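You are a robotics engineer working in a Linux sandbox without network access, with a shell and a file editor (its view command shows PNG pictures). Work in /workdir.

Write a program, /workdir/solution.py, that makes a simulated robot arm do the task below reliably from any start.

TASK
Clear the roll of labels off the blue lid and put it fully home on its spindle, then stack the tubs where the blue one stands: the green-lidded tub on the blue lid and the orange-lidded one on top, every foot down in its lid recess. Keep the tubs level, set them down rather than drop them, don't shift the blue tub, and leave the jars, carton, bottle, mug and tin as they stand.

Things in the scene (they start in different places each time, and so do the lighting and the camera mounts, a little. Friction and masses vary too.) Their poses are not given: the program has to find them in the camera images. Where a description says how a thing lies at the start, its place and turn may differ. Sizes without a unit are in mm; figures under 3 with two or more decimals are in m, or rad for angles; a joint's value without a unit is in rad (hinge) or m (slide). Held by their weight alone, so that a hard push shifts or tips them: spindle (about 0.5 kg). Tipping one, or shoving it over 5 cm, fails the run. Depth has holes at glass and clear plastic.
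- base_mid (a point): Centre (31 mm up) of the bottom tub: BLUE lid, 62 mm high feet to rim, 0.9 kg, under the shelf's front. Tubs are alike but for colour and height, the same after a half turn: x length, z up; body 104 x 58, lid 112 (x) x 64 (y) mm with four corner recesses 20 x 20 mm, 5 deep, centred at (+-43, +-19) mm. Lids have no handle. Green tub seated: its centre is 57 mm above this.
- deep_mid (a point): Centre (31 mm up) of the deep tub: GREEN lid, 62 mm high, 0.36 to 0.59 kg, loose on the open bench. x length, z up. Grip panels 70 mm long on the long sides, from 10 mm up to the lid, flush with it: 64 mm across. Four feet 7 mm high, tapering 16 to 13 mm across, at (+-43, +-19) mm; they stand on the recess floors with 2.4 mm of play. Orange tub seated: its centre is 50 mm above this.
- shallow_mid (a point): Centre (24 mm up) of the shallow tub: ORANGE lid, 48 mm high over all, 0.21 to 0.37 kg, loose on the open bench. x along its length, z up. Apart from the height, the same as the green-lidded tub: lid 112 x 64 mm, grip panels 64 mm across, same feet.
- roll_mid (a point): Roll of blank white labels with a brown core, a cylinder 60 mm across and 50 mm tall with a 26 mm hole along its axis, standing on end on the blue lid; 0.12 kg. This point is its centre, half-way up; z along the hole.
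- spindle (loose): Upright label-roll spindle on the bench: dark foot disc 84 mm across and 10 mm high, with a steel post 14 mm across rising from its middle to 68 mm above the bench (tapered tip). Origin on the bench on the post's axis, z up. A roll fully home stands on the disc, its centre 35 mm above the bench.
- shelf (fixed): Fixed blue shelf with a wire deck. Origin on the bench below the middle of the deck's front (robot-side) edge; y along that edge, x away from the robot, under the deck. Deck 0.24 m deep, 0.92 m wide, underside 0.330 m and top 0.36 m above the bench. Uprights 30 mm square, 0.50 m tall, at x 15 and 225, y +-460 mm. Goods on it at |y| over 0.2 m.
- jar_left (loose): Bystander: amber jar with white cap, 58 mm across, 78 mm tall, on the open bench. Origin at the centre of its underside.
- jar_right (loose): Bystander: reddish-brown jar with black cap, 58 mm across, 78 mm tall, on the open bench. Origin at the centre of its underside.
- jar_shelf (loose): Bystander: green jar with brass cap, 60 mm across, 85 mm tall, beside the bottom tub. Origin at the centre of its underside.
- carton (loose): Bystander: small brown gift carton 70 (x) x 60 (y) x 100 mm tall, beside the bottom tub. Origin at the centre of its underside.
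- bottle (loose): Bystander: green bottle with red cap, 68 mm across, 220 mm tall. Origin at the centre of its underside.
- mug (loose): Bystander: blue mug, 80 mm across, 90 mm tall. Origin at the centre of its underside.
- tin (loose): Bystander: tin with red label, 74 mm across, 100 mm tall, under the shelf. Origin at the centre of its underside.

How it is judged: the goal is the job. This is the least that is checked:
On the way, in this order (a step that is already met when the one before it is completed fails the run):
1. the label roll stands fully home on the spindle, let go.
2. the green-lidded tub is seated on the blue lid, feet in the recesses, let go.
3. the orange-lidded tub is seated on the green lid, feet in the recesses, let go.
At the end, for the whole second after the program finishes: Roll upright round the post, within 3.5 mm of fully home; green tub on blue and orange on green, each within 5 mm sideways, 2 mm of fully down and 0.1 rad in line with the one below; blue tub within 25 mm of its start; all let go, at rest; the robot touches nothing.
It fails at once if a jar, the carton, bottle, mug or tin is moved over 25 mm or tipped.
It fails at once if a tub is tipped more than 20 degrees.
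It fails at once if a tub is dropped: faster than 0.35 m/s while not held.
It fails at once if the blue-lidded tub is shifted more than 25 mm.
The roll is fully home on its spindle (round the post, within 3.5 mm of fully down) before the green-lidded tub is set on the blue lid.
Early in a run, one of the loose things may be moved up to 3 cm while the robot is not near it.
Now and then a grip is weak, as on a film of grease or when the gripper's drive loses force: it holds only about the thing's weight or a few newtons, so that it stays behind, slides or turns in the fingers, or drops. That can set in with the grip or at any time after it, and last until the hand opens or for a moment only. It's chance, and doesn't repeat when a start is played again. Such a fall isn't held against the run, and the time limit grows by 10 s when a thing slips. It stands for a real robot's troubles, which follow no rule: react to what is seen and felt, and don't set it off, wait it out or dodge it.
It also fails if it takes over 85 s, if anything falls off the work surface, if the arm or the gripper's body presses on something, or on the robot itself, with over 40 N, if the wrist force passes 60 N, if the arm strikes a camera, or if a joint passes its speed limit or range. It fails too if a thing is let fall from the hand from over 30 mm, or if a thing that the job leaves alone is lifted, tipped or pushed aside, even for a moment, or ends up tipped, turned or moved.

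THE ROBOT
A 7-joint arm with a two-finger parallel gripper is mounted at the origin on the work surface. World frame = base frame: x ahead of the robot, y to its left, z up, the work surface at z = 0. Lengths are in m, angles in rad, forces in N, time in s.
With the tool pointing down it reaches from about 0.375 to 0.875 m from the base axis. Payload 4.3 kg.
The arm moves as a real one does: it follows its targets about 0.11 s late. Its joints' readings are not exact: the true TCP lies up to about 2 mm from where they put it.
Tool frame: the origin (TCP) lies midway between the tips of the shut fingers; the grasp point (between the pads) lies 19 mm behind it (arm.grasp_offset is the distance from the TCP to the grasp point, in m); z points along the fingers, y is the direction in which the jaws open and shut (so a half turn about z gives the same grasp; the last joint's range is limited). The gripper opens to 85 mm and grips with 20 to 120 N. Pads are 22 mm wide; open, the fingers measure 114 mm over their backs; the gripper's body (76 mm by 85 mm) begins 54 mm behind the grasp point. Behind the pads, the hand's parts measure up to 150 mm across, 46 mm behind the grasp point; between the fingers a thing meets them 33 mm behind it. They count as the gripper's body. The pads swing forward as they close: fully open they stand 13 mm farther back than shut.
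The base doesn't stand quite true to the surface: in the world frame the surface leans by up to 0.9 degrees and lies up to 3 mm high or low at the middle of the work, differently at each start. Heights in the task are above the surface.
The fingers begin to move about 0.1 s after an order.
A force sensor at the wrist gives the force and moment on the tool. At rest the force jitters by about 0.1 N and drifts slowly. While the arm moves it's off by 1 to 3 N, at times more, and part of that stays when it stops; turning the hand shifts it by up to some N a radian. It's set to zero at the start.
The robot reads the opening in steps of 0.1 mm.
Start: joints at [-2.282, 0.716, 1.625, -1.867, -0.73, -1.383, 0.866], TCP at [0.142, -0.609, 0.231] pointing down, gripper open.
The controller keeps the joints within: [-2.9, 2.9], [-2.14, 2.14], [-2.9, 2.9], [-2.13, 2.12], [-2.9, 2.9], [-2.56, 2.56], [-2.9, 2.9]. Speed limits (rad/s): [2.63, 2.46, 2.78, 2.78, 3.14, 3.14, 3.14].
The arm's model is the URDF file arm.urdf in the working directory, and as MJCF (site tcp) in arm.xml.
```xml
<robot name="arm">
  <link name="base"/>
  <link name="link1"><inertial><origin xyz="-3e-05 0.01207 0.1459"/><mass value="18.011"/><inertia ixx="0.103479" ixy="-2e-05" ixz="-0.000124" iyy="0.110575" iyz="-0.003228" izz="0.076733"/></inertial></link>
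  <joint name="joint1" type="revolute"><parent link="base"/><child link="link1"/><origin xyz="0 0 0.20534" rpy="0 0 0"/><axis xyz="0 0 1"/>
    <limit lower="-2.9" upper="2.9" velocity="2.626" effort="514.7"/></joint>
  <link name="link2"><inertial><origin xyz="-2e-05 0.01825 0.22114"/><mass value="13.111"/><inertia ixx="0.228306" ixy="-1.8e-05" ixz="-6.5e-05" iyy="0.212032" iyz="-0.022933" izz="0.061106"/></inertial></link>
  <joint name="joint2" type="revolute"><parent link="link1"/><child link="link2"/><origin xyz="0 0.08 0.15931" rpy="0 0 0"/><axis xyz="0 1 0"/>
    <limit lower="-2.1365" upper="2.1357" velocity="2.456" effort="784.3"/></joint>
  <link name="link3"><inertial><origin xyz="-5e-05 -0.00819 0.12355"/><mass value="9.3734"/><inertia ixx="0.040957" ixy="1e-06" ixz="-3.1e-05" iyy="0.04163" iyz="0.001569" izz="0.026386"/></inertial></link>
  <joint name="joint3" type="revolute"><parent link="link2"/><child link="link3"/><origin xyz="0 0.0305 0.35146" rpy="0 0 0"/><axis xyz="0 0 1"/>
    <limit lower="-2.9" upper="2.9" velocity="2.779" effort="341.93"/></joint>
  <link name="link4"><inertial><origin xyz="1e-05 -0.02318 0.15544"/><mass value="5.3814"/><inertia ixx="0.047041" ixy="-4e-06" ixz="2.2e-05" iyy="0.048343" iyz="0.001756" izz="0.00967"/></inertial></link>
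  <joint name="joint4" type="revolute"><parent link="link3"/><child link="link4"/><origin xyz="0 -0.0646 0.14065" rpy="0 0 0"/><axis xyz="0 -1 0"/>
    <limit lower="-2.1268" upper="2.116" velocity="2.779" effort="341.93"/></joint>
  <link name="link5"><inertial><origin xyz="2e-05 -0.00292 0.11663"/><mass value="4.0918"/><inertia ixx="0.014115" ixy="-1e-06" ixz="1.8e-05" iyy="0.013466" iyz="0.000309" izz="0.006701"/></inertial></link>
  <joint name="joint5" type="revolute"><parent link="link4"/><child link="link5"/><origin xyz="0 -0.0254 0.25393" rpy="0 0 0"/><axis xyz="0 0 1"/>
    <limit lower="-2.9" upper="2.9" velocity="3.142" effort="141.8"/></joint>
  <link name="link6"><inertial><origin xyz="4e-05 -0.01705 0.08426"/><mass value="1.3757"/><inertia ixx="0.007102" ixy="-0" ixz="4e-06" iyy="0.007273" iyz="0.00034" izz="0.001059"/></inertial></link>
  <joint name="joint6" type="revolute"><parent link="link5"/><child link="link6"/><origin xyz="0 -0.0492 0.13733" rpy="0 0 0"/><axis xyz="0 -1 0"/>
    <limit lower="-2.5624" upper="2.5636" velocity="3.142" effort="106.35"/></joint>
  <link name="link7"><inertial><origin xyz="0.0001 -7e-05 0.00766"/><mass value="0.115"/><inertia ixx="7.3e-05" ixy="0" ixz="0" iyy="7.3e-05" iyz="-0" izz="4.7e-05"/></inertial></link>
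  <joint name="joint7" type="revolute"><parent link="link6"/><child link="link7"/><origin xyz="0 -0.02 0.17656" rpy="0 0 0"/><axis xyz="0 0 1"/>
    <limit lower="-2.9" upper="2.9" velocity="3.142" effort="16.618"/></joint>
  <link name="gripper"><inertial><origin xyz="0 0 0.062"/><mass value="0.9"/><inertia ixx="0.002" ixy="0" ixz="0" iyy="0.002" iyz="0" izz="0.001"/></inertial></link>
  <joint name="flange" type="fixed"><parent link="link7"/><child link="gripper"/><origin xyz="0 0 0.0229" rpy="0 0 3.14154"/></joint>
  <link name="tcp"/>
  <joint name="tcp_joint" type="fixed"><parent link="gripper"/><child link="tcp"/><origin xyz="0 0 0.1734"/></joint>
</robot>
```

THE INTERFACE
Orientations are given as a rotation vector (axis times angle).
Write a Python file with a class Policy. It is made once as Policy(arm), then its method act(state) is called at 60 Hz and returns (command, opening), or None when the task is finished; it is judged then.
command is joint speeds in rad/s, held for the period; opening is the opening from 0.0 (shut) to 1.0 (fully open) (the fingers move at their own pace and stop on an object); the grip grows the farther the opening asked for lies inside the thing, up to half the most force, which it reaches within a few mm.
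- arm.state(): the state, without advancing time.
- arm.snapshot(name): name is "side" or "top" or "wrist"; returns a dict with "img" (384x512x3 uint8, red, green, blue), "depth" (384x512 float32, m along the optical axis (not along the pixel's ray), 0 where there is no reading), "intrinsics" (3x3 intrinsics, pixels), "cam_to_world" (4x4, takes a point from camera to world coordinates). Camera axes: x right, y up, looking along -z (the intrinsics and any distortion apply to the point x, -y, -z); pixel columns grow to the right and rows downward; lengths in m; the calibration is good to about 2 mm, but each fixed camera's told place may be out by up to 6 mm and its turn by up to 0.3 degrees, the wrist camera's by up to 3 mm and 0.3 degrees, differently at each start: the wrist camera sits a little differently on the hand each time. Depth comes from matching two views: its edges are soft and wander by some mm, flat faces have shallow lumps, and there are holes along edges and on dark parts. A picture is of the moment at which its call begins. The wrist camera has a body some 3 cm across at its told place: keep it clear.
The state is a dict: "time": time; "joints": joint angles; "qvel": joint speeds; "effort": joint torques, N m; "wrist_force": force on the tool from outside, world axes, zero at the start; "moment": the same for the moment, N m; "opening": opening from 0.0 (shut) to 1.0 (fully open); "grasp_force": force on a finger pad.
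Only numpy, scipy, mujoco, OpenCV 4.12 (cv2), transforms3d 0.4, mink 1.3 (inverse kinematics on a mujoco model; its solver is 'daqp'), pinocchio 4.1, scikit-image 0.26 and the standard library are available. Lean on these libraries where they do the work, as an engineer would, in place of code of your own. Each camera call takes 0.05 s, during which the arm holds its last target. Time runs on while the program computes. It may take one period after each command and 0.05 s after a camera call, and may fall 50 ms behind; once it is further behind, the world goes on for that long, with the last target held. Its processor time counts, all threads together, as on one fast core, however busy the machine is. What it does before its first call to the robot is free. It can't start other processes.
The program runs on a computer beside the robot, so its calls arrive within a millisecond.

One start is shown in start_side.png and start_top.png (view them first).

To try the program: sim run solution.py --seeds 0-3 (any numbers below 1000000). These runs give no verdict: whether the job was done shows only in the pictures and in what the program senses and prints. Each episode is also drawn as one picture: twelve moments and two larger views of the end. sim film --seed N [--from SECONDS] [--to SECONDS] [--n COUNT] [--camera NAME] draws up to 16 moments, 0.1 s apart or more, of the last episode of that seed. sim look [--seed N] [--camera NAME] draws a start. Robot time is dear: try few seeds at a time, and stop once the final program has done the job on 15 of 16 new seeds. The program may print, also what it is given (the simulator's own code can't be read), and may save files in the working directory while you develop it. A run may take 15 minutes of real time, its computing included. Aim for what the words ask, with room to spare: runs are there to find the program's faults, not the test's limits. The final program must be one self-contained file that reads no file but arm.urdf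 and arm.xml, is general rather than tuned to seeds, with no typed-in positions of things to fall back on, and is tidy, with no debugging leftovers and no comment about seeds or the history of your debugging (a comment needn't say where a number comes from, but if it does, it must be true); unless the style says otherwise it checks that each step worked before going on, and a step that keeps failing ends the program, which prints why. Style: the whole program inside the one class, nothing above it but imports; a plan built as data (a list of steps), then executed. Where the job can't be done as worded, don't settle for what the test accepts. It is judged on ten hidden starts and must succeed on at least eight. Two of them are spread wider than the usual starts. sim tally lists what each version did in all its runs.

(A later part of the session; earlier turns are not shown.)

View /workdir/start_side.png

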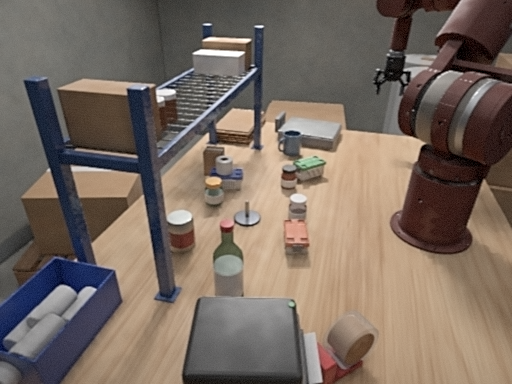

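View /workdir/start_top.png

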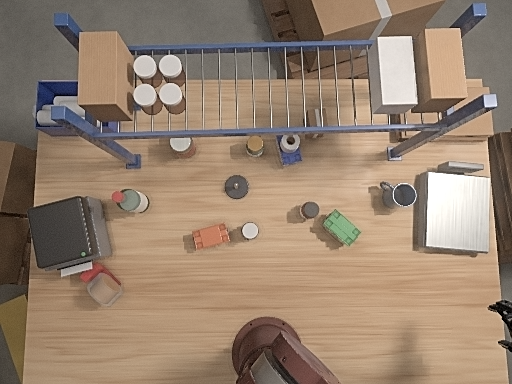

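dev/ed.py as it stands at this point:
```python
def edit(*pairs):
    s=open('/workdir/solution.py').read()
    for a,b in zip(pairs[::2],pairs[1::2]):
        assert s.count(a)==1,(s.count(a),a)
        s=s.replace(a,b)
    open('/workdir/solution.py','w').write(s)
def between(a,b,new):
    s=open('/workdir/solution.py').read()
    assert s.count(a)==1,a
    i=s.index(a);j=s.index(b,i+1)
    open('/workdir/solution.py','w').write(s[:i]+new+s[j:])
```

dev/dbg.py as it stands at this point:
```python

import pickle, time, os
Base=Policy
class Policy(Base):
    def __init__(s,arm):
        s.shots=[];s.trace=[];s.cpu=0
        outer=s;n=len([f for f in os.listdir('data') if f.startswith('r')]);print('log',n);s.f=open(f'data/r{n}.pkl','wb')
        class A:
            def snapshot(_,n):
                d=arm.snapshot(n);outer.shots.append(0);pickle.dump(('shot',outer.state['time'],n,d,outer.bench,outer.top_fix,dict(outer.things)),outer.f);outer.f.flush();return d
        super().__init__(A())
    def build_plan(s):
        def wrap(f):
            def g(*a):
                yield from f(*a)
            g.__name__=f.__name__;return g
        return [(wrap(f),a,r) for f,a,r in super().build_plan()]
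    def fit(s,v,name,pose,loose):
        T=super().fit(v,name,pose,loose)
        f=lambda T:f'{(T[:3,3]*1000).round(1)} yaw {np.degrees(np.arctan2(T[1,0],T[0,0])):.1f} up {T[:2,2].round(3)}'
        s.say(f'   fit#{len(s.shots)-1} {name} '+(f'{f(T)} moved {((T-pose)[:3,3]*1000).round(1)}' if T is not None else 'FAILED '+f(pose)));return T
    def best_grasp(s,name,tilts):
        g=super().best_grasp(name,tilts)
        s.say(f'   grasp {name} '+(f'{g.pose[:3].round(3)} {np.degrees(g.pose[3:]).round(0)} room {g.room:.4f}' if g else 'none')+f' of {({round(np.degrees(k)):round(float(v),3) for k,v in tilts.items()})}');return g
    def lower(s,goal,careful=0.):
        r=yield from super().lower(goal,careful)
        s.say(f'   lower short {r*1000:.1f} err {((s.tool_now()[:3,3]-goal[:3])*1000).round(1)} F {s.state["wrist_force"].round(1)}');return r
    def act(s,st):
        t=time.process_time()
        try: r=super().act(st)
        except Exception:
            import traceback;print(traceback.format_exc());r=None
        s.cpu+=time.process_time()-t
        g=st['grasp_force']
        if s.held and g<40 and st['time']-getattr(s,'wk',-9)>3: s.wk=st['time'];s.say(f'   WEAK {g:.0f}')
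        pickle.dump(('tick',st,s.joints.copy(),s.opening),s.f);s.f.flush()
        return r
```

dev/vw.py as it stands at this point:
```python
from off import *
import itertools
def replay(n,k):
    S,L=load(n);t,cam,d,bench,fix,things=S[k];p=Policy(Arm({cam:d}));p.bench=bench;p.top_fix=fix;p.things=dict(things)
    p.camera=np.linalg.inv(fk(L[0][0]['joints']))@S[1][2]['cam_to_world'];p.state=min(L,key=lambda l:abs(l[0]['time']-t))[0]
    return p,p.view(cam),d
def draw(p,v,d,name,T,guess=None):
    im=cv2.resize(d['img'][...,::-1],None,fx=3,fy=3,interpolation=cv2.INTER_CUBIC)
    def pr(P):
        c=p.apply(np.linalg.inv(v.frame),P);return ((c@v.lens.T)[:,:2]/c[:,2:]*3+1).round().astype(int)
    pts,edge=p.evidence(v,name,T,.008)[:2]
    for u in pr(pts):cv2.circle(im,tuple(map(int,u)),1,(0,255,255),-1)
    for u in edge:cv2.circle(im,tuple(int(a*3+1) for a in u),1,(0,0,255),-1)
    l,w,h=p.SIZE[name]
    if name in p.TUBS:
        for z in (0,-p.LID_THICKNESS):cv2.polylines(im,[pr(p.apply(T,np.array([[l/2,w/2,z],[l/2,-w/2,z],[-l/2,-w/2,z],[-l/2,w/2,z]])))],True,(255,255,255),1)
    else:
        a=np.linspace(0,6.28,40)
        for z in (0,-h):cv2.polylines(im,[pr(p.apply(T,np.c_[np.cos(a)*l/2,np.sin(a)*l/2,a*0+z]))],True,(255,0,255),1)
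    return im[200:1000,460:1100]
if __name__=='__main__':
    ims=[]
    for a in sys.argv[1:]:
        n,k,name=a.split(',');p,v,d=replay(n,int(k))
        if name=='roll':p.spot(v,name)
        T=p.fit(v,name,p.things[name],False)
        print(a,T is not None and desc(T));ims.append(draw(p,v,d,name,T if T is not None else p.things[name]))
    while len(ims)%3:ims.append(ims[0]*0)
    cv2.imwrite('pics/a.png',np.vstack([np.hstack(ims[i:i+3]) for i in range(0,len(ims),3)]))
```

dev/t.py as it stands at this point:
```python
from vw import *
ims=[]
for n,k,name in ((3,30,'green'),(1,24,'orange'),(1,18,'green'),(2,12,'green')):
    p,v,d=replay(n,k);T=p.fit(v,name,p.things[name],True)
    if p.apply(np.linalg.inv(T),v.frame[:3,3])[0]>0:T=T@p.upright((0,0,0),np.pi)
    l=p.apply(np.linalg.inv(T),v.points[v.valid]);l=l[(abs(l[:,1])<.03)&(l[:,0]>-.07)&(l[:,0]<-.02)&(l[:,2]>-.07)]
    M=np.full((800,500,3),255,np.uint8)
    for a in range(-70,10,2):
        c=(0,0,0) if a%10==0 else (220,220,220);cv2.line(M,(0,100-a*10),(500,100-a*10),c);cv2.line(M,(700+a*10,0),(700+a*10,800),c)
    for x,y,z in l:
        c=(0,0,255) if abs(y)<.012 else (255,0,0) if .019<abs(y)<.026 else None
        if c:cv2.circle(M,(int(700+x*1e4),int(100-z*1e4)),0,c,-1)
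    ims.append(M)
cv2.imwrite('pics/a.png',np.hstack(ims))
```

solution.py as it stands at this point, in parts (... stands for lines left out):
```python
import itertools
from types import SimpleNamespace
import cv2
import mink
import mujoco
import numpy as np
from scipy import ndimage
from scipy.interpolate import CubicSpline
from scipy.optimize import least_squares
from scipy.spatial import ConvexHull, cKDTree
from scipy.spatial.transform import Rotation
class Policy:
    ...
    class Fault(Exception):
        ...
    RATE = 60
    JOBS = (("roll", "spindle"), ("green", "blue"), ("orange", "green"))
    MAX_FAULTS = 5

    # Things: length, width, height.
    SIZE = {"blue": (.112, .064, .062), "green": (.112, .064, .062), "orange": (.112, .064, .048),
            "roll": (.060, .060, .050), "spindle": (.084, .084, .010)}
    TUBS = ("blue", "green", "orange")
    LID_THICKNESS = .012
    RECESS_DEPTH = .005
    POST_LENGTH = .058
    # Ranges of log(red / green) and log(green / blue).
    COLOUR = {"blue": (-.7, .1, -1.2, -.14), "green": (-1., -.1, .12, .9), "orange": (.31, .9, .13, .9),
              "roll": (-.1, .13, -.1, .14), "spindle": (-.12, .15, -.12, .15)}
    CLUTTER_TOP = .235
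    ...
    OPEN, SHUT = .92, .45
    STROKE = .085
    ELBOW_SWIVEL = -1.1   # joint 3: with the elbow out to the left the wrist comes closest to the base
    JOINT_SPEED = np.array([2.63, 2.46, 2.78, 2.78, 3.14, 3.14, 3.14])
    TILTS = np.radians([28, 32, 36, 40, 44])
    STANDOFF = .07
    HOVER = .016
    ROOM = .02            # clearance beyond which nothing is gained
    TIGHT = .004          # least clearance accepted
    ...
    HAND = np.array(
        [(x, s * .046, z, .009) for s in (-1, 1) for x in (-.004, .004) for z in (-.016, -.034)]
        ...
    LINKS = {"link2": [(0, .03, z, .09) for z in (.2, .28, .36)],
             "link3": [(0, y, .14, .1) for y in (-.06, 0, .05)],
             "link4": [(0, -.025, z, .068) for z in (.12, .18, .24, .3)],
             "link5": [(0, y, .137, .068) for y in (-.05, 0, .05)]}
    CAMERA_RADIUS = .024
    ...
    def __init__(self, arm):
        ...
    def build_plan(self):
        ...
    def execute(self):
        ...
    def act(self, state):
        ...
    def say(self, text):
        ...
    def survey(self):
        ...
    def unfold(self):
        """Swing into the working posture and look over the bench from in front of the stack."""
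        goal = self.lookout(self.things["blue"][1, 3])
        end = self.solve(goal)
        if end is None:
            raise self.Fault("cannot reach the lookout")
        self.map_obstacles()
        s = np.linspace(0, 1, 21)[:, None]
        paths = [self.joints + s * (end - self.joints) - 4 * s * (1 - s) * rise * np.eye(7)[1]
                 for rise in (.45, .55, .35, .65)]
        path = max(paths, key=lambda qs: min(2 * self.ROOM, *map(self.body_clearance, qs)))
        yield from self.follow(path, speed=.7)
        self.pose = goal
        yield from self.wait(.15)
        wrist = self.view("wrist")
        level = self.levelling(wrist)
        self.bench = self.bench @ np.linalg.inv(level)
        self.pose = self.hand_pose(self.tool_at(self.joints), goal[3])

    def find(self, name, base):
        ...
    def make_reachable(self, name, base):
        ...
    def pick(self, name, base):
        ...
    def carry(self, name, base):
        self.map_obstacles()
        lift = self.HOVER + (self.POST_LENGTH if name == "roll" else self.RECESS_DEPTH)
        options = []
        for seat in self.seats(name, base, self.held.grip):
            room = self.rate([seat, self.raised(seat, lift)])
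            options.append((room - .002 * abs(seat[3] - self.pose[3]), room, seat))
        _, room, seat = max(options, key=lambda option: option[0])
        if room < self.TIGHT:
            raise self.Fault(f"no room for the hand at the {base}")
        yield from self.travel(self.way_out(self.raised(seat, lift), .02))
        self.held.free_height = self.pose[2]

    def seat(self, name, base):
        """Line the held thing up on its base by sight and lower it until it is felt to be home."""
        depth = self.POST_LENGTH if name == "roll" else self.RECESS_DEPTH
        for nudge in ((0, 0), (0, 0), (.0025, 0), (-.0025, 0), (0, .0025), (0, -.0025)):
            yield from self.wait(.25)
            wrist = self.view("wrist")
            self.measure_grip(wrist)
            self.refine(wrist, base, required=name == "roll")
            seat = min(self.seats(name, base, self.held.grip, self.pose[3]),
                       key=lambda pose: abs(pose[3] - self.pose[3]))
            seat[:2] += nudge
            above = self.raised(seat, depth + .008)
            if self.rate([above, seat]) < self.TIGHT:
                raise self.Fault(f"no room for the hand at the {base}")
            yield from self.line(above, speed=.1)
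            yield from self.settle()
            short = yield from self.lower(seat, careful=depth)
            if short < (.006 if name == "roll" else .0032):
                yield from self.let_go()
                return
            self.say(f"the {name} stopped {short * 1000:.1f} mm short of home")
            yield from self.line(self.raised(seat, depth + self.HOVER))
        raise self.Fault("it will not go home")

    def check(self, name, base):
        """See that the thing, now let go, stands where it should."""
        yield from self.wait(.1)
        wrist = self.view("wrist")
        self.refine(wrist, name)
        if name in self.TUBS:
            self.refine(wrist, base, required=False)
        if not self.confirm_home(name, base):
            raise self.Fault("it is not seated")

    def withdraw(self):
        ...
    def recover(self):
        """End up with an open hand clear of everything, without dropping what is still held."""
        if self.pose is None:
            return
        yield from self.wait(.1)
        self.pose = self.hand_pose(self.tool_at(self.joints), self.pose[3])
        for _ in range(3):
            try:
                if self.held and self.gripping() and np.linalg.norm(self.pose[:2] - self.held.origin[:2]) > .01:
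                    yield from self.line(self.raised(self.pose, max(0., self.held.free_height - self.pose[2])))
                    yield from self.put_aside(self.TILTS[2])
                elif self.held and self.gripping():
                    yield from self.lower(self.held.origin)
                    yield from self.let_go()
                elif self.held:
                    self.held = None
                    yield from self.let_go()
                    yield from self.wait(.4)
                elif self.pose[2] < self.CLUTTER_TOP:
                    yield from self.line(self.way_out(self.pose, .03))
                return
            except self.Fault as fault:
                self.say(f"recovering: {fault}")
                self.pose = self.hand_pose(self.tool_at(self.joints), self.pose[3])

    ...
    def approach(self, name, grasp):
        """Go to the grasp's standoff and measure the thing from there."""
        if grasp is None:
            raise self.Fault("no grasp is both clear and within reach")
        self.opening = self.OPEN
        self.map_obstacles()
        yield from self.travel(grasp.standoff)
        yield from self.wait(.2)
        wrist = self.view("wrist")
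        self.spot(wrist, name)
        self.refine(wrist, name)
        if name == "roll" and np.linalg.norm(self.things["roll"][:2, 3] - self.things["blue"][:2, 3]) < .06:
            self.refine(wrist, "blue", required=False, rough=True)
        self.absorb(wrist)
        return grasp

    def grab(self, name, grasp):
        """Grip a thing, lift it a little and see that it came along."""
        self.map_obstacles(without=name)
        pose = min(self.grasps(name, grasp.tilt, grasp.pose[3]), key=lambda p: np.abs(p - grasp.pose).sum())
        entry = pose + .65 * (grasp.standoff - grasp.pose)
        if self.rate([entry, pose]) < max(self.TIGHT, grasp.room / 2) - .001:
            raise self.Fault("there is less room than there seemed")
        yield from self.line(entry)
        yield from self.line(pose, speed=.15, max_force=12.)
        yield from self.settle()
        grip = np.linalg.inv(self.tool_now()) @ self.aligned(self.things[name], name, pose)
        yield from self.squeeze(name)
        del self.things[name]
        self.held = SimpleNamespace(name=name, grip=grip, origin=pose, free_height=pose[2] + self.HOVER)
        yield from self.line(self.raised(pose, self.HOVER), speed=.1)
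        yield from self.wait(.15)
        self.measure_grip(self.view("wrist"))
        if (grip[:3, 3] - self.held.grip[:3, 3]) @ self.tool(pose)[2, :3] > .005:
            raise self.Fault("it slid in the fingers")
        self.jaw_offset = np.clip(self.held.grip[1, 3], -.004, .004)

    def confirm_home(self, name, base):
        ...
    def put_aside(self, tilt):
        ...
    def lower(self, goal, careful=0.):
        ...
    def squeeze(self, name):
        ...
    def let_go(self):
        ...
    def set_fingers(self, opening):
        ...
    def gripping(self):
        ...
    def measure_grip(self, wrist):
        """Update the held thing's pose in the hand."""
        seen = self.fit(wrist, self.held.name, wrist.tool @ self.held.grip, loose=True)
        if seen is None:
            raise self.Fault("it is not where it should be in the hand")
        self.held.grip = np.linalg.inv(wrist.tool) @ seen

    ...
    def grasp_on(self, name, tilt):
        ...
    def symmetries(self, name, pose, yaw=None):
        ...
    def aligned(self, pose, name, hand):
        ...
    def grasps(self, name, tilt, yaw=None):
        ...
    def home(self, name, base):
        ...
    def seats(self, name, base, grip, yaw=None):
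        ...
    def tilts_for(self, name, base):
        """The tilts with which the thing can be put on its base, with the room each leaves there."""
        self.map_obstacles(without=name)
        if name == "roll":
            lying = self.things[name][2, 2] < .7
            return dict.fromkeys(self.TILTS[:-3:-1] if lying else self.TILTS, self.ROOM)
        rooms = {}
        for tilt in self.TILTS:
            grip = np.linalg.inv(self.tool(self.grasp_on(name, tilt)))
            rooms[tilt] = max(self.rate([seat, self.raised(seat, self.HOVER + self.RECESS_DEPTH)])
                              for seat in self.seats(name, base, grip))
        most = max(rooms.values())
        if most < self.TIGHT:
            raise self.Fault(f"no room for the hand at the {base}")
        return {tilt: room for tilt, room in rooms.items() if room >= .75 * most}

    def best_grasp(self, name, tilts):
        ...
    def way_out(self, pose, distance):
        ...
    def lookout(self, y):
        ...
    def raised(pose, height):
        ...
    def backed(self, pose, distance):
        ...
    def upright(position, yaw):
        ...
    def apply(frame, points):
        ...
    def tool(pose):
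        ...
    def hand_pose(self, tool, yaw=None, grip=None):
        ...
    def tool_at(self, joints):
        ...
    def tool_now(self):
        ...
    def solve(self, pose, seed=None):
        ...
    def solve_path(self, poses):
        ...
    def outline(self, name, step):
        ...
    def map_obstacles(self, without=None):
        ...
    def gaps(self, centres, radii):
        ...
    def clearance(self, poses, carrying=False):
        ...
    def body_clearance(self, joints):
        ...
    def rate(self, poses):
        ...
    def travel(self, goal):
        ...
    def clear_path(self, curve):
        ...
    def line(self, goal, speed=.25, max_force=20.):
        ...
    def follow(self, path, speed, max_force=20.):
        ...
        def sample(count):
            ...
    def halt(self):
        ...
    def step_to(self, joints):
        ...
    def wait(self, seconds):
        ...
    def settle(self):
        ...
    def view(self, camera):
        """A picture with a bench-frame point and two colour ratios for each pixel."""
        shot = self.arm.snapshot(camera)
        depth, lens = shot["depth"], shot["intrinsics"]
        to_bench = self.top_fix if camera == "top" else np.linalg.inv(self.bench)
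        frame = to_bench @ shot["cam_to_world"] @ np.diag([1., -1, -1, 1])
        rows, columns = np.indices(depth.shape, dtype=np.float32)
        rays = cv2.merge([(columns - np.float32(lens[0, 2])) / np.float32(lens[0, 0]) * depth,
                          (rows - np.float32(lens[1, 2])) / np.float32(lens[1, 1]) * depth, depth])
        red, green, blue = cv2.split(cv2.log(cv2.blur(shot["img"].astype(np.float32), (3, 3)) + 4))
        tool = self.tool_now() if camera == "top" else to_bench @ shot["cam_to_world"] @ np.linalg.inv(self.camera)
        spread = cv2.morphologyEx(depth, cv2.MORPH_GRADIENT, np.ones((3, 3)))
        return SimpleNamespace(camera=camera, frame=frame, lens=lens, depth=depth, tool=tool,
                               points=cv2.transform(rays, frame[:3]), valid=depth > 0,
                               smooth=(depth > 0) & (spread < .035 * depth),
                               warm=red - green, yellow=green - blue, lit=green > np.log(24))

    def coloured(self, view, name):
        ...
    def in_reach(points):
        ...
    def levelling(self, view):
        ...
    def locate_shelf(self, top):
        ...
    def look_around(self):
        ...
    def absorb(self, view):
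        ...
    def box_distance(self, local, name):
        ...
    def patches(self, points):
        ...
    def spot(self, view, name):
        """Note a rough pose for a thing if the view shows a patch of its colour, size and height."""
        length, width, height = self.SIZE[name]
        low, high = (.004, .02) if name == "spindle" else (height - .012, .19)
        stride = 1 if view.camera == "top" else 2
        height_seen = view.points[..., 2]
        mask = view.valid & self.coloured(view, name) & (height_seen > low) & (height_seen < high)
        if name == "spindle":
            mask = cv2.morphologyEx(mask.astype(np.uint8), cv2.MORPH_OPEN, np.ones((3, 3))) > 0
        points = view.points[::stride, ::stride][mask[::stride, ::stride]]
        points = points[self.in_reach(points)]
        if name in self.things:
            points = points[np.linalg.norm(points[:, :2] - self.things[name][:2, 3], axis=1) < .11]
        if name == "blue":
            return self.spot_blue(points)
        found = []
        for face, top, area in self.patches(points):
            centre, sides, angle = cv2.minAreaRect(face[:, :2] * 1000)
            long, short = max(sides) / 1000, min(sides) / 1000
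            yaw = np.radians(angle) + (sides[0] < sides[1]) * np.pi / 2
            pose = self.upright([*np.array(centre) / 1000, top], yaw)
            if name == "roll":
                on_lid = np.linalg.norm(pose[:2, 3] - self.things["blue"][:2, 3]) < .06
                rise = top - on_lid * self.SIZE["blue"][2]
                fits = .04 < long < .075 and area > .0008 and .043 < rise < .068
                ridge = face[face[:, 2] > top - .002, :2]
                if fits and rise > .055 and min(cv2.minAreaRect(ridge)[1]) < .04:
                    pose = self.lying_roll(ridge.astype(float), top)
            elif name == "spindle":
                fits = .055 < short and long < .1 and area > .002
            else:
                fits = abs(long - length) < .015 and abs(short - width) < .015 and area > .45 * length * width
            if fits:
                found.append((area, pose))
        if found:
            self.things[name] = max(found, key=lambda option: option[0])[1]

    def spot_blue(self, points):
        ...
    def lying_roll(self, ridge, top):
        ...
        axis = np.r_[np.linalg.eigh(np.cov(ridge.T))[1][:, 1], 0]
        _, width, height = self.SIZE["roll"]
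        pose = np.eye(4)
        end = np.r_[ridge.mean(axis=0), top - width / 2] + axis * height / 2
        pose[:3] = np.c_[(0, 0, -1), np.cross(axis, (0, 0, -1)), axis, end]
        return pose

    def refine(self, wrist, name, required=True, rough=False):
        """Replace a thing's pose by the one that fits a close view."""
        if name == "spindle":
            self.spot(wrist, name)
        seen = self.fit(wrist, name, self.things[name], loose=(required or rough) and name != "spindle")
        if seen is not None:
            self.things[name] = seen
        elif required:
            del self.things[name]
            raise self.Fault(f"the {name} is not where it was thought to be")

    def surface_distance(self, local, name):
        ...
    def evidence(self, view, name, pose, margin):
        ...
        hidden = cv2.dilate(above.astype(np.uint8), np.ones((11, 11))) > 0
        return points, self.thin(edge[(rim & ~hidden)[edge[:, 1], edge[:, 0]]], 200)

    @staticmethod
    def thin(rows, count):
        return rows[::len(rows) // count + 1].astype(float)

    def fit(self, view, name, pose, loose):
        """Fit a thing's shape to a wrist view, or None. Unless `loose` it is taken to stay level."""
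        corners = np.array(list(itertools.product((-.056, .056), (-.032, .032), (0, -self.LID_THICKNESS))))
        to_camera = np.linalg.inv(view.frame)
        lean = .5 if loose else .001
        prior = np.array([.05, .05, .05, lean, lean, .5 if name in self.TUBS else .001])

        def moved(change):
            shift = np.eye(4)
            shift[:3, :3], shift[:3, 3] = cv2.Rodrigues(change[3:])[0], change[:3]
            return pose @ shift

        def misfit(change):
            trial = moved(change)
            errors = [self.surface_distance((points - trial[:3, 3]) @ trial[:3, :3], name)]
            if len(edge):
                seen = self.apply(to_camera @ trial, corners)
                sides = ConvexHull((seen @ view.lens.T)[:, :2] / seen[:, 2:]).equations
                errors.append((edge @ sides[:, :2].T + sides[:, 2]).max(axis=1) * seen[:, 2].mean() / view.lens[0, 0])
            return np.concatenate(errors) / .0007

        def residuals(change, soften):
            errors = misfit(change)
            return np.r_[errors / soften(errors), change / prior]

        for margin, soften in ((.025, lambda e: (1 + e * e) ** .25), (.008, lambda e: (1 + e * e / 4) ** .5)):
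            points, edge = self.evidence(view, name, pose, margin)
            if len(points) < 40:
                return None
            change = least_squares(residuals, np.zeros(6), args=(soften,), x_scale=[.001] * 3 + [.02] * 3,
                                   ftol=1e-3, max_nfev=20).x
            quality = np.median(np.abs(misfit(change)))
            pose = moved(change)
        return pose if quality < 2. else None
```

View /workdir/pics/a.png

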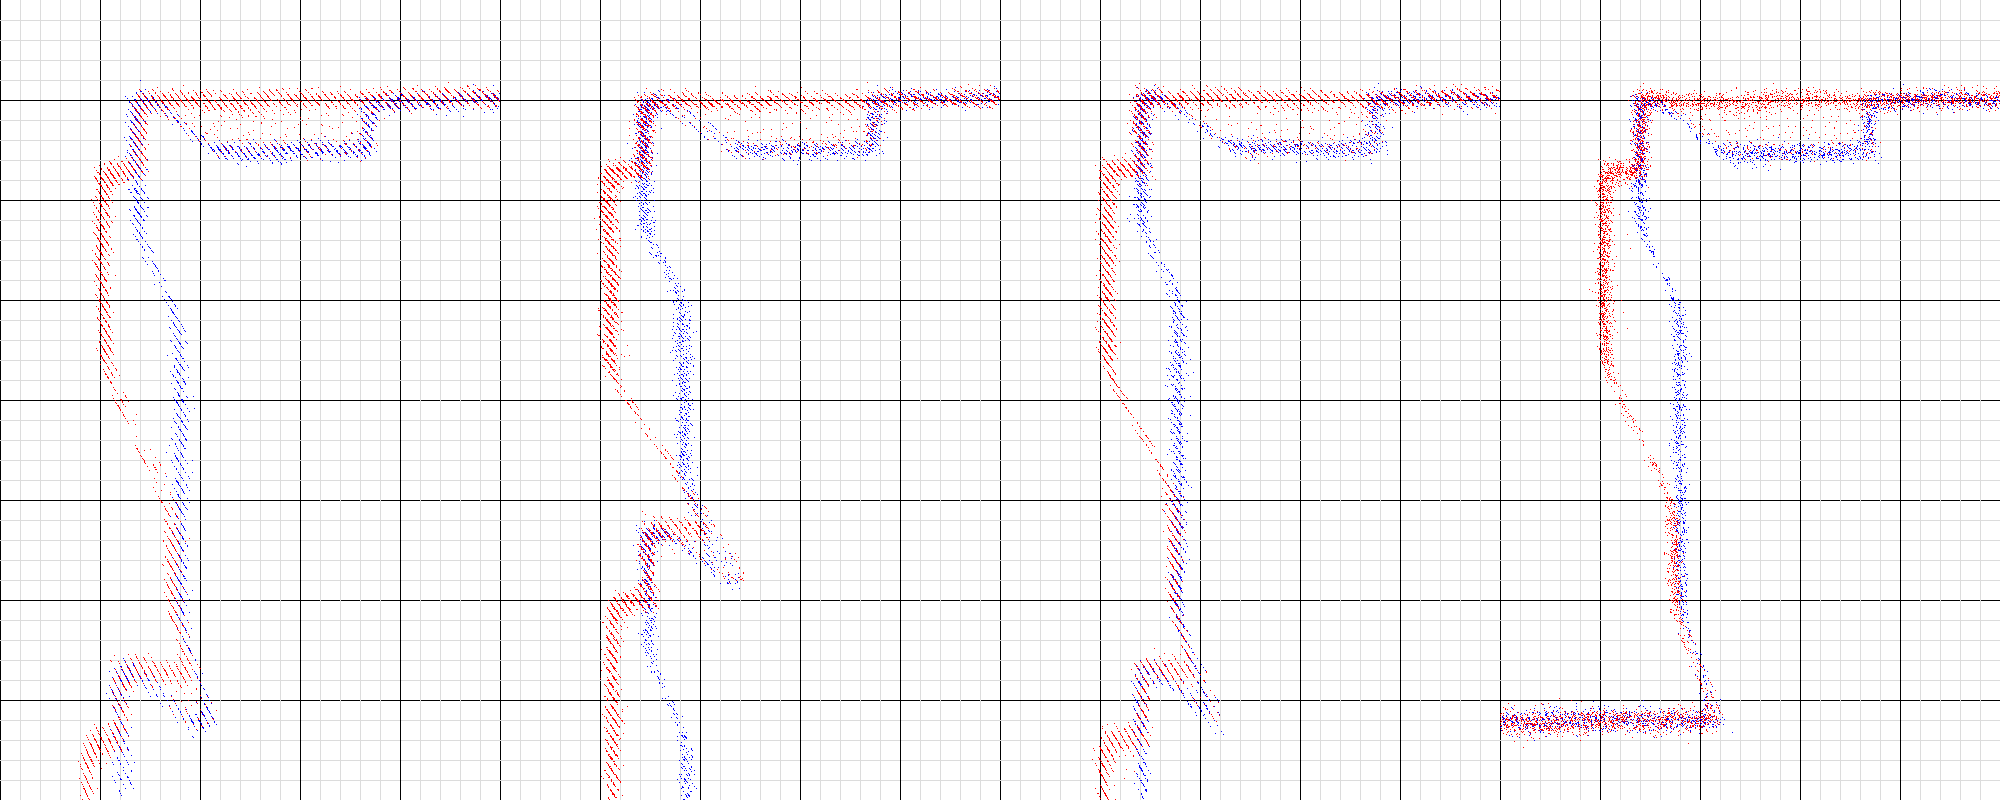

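```bash
cd /workdir/dev; python - <<'E'
from ed import *
between('    def refine(self','    def thin(','''    def refine(self, wrist, name, turns, required=True):
        """Replace a thing's pose by the one that fits a close view."""
        seen = self.fit(wrist, name, self.things[name], turns)
        if seen is not None:
            self.things[name] = seen
        elif required:
            del self.things[name]
            raise self.Fault(f"the {name} is not where it was thought to be")

    def surface_distance(self, local, name):
        """Signed distance of points in a thing's frame from its surface."""
        x, y, z = np.abs(local[:, 0]), np.abs(local[:, 1]), local[:, 2]
        if name in self.TUBS:
            lid = np.maximum(np.maximum(x - .056, y - .032), z)
            recess = np.maximum(np.maximum(np.abs(x - .043), np.abs(y - .019)) - .01, -self.RECESS_DEPTH - z)
            return np.where(z < -.018, x - .052, np.maximum(lid, -recess))
        if name == "spindle":
            return np.where(np.hypot(x, y) > .034, np.hypot(x, y) - self.SIZE[name][0] / 2, z)
        return self.box_distance(local, name)

    def evidence(self, view, name, pose, rough):
        """Points on the surface of a thing near this pose and, for a lid, pixels of its outline.

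        Upright faces take on the bench's colour, so they are chosen by their place alone."""
        margin, height = .025 if rough else .007, self.SIZE[name][2]
        local = cv2.transform(view.points, np.linalg.inv(pose)[:3])
        x, y, z = cv2.split(local)
        eye = self.apply(np.linalg.inv(pose), view.frame[:3, 3])
        near = view.valid & (self.box_distance(local, name) < margin)
        solid = near & view.smooth & ~view.hand
        edge = np.empty((0, 2))
        if name == "spindle":
            # The near side of the disc's rim, and its top: the post is too thin for good depth.
            radius = np.hypot(x, y)
            facing = x * eye[0] + y * eye[1] > .2 * radius * np.linalg.norm(eye[:2])
            parts = [solid & facing & (radius > .03) & (np.abs(z + height / 2) < .0018),
                     solid & (radius > .02) & (radius < .033) & (np.abs(z) < .004)]
        elif name == "roll":
            solid &= (z > .012 - height) & (view.points[..., 2] > .012)
            parts = [solid & (np.hypot(x, y) > .017)]
        else:
            mask = self.coloured(view, name) & (cv2.dilate(near.astype(np.uint8), np.ones((9, 9))) > 0)
            mask = cv2.morphologyEx(mask.astype(np.uint8), cv2.MORPH_OPEN, np.ones((3, 3)))
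            parts = [solid & (cv2.erode(mask, np.ones((5, 5))) > 0) & (rough | (z > -.007))]
            if not rough:
                beside_latch = solid & (np.abs(np.abs(y) - .022) < .004) & (np.sign(eye[0]) * x > .047)
                parts.append(beside_latch & (z > .014 - height) & ((z > -.011) | (z < -.022)))
            edge = self.lid_outline(view, mask, (z > .004) & view.valid)
            if not rough:
                rays = (np.c_[edge, np.ones(len(edge))] @ np.linalg.inv(view.lens).T
                        @ (np.linalg.inv(pose) @ view.frame)[:3, :3].T)
                along = eye[0] - eye[2] * rays[:, 0] / rays[:, 2]
                edge = edge[np.sign(eye[0]) * along < .052]
        if parts[0].sum() < 40:
            return None, None
        return np.vstack([self.thin(view.points[part], 200) for part in parts]), self.thin(edge, 150)

    @staticmethod
    def lid_outline(view, mask, above):
        """The mask's outline where it is convex (the latches notch it) and nothing stands in front."""
        contours = cv2.findContours(mask, cv2.RETR_EXTERNAL, cv2.CHAIN_APPROX_NONE)[0]
        if not contours:
            return np.empty((0, 2))
        edge = max(contours, key=cv2.contourArea)[:, 0]
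        convex = cv2.polylines(np.zeros_like(mask), [cv2.convexHull(edge)], True, 1, 3) > 0
        front = (above | view.hand) & (mask == 0)
        front[[0, -1]] = front[:, [0, -1]] = True
        hidden = cv2.dilate(front.astype(np.uint8), np.ones((11, 11))) > 0
        return edge[(convex & ~hidden)[edge[:, 1], edge[:, 0]]]

    @staticmethod
''')
edit('''    def fit(self, view, name, pose, loose):
        """Fit a thing's shape to a wrist view, or None. Unless `loose` it is taken to stay level."""''','''    def fit(self, view, name, pose, turns):
        """The pose that fits a wrist view, or None. `turns` names the axes it may have turned about."""''',
'''        lean = .5 if loose else .001
        prior = np.array([.05, .05, .05, lean, lean, .5 if name in self.TUBS else .001])
''','''        free = np.array([True] * 3 + [axis in turns for axis in "xy"] + ["z" in turns and name in self.TUBS])
        scale = np.array([.001] * 3 + [.02] * 3)[free]
''',
'''            shift = np.eye(4)
            shift[:3, :3], shift[:3, 3] = cv2.Rodrigues(change[3:])[0], change[:3]
''','''            twist, shift = np.zeros(6), np.eye(4)
            twist[free] = change * scale
            shift[:3, :3], shift[:3, 3] = cv2.Rodrigues(twist[3:])[0], twist[:3]
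''','LID_THICKNESS = .012','LID_THICKNESS = .013')
s=open('../solution.py').read()
s=s[:s.index('        def residuals(change')]+'''        def residuals(change, rough):
            errors = misfit(change)
            soften = (1 + errors ** 2) ** .25 if rough else (1 + errors ** 2 / 4) ** .5
            return np.r_[errors / soften, change / 30]

        for rough in (True, False, False):
            points, edge = self.evidence(view, name, pose, rough)
            if points is None:
                return None
            change = least_squares(residuals, np.zeros(len(scale)), args=(rough,), ftol=1e-3, max_nfev=20).x
            quality = np.median(np.abs(misfit(change)))
            pose = moved(change)
        return pose if quality < 2. else None
'''
open('../solution.py','w').write(s)
edit('''        return SimpleNamespace(camera=camera, frame=frame, lens=lens, depth=depth, tool=tool,
                               points=cv2.transform(rays, frame[:3]), valid=depth > 0,
''','''        x, y, z = cv2.split(cv2.transform(rays, (np.linalg.inv(tool) @ frame)[:3]))
        fingers = (np.abs(x) < .024) & (np.abs(y) > self.state["opening"] * self.STROKE / 2 - .004)
        hand = (depth > 0) & (z < .004) & (np.abs(y) < .09) & (fingers | (np.abs(x) < .055) & (z < -.075))
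        return SimpleNamespace(camera=camera, frame=frame, lens=lens, depth=depth, tool=tool, hand=hand,
                               points=cv2.transform(rays, frame[:3]), valid=depth > 0,
''',
'''        seen = self.fit(wrist, self.held.name, wrist.tool @ self.held.grip, loose=True)''','''        seen = self.fit(wrist, self.held.name, wrist.tool @ self.held.grip, "y")''',
'''        """Update the held thing's pose in the hand."""''','''        """Update the held thing's pose in the hand, where it can only slide and turn between the pads."""''',
'''        grip = np.linalg.inv(self.tool_now()) @ self.aligned(self.things[name], name, pose)
''','''        grip = np.linalg.inv(self.tool_now()) @ self.aligned(self.things[name], name, pose)
        grip[:3, :3] = Rotation.align_vectors((0, 1, 0), grip[:3, 1])[0].as_matrix() @ grip[:3, :3]
''',
'''        self.refine(wrist, name)
        if name == "roll" and''','''        self.refine(wrist, name, "xyz")
        if name == "roll" and''',
'"blue", required=False, rough=True)','"blue", "z", required=False)',
'''        wrist = self.view("wrist")
        self.refine(wrist, name)
        if name in self.TUBS:
            self.refine(wrist, base, required=False)
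''','''        self.refine(self.view("wrist"), name, "xyz")
''',
'''        for nudge in ((0, 0), (0, 0), (.0025, 0), (-.0025, 0), (0, .0025), (0, -.0025)):''',
'''        for attempt, nudge in enumerate(((0, 0), (0, 0), (0, .0025), (0, -.0025), (.0025, 0), (-.0025, 0))):''',
'''            self.refine(wrist, base, required=name == "roll")
''','''            if name == "roll":
                self.spot(wrist, base)
            self.refine(wrist, base, "z" if attempt == 1 else "", required=name == "roll")
''',
'''            yield from self.line(self.raised(seat, depth + self.HOVER))
''','''            yield from self.line(above)
            yield from self.line(self.way_out(above, .028))
''',
'''                elif self.pose[2] < self.CLUTTER_TOP:
                    yield from self.line(self.way_out(self.pose, .03))
''','''                else:
                    self.map_obstacles()
                    if self.clearance([self.pose])[0] < self.ROOM / 2:
                        yield from self.line(self.way_out(self.pose, self.STANDOFF))
''')
s=open('dbg.py').read()
s=s.replace("dict(outer.things))","dict(outer.things),outer.clutter,outer.shelf)")
open('dbg.py','w').write(s)
s=open('vw.py').read()
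s=s.replace("fix,things=S[k]","fix,things=S[k][:6]").replace("T,.008)","T,False)").replace("p.things[name],False)","p.things[name],'z')")
open('vw.py','w').write(s)
E
cat > t.py <<'E'
from vw import *
np.set_printoptions(precision=3)
rng=np.random.default_rng(0)
for n,k,name,tr in ((3,6,'blue','z'),(3,20,'blue',''),(3,20,'blue','z'),(3,21,'blue','z'),(3,29,'blue','z'),(3,38,'green','z'),(2,6,'blue','z'),(2,14,'blue','z'),(4,6,'blue','z'),(3,6,'roll','xy'),(3,9,'roll','xy'),(3,8,'spindle',''),(3,15,'green','xyz'),(3,30,'green','xyz'),(3,36,'orange','xyz')):
    p,v,d=replay(n,k)
    if name!='blue' and tr!='z':p.spot(v,name)
    t=time.process_time();T=p.fit(v,name,p.things[name],tr);t=time.process_time()-t
    out=[]
    for i in range(8):
        a=.015 if k==6 or len(tr)>1 else .005
        U=p.fit(v,name,T@p.upright(rng.uniform(-1,1,3)*(a,a,.003),rng.uniform(-1,1)*a*20*('z' in tr)),tr)
        out.append(-1 if U is None else np.linalg.norm(U[:3,3]-T[:3,3])*1000)
    print(n,k,name,tr,desc(T),round(t,3),np.round(out,1))
# clutter replay
S,L=load(2);cl=np.empty((0,3));ims=[]
for k in (2,4,5,6,10,11,12):
    p,v,d=replay(2,k);p.things=dict(S[k+1][5]);p.clutter=cl
    if k in(10,11):p.things=dict(S[k][5]);[p.spot(v,n) for n in ('green','orange')]
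    p.absorb(v);cl=p.clutter
    if k in (2,5,11,12):
        M=np.zeros((500,960,3),np.uint8)
        for x,y,z in cl[np.argsort(cl[:,2])]:cv2.circle(M,(int(480-y*900),int((.8-x)*900)),1,tuple(map(int,zcol(np.array([[z]]),np.array([[True]]),0,.22)[0,0])),-1)
        for n,T in p.things.items():
            for x,y,z in p.apply(T,p.outline(n,.008)):cv2.circle(M,(int(480-y*900),int((.8-x)*900)),0,(255,255,255),-1)
        ims.append(M)
cv2.imwrite('pics/a.png',np.vstack([np.hstack(ims[:2]),np.hstack(ims[2:])]))
E
python t.py
```

View /workdir/pics/a.png

```text
3 6 blue z [653.745 -29.307  61.198] yaw -8.92 up [0. 0.] 0.044 [0.1 0.  0.1 0.  0.  0.  0.  0. ]
3 20 blue  [654.195 -29.619  60.919] yaw -9.75 up [ 0.011 -0.006] 0.034 [0. 0. 0. 0. 0. 0. 0. 0.]
3 20 blue z [654.339 -29.01   60.931] yaw -8.92 up [ 0.011 -0.006] 0.035 [0.  0.  0.  0.  0.  0.1 0.  0. ]
3 21 blue z [654.012 -28.751  60.746] yaw -8.85 up [ 0.011 -0.005] 0.072 [0.1 0.1 0.1 0.  0.  0.  0.1 0.1]
3 29 blue z [654.371 -29.004  60.975] yaw -8.97 up [ 0.01  -0.002] 0.038 [0.  0.  0.1 0.  0.  0.  0.  0. ]
3 38 green z [656.512 -29.47  118.231] yaw -9.36 up [ 0.008 -0.   ] 0.04 [0.  0.  0.  0.1 0.1 0.  0.  0. ]
2 6 blue z [668.257  10.142  61.095] yaw 0.11 up [0. 0.] 0.069 [0.  0.  0.  0.1 0.  0.  0.1 0.1]
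2 14 blue z [668.402  10.623  60.694] yaw 0.43 up [0.008 0.003] 0.032 [0.1 0.  0.  0.  0.1 0.1 0.1 0.1]
4 6 blue z [678.757 -95.077  62.711] yaw 7.87 up [0. 0.] 0.041 [0.1 0.1 0.2 0.1 0.3 0.2 0.2 0.1]
3 6 roll xy [660.758 -31.735 111.16 ] yaw 7.30 up [-0.     0.005] 0.024 [0.2 0.3 0.3 0.1 0.1 0.1 0.1 0.2]
3 9 roll xy [ 480.894 -204.205   57.93 ] yaw 0.04 up [ 0.003 -0.   ] 0.033 [0.1 0.  0.2 0.1 0.1 0.1 0.2 0.2]
3 8 spindle  [ 481.291 -203.566    8.18 ] yaw 92.88 up [0. 0.] 0.028 [0.  0.  0.  0.  0.1 0.1 0.  0.1]
3 15 green xyz [518.383 362.502  64.769] yaw 103.08 up [ 0.002 -0.004] 0.044 [0. 0. 0. 0. 0. 0. 0. 0.]
3 30 green xyz [656.347 -29.848 118.286] yaw 169.99 up [0.005 0.002] 0.041 [0.  0.  0.1 0.  0.1 0.1 0.1 0.1]
3 36 orange xyz [484.211 129.956  47.921] yaw 40.09 up [0.004 0.003] 0.04 [0.1 0.1 0.1 0.1 0.  0.  0.1 0. ]
```

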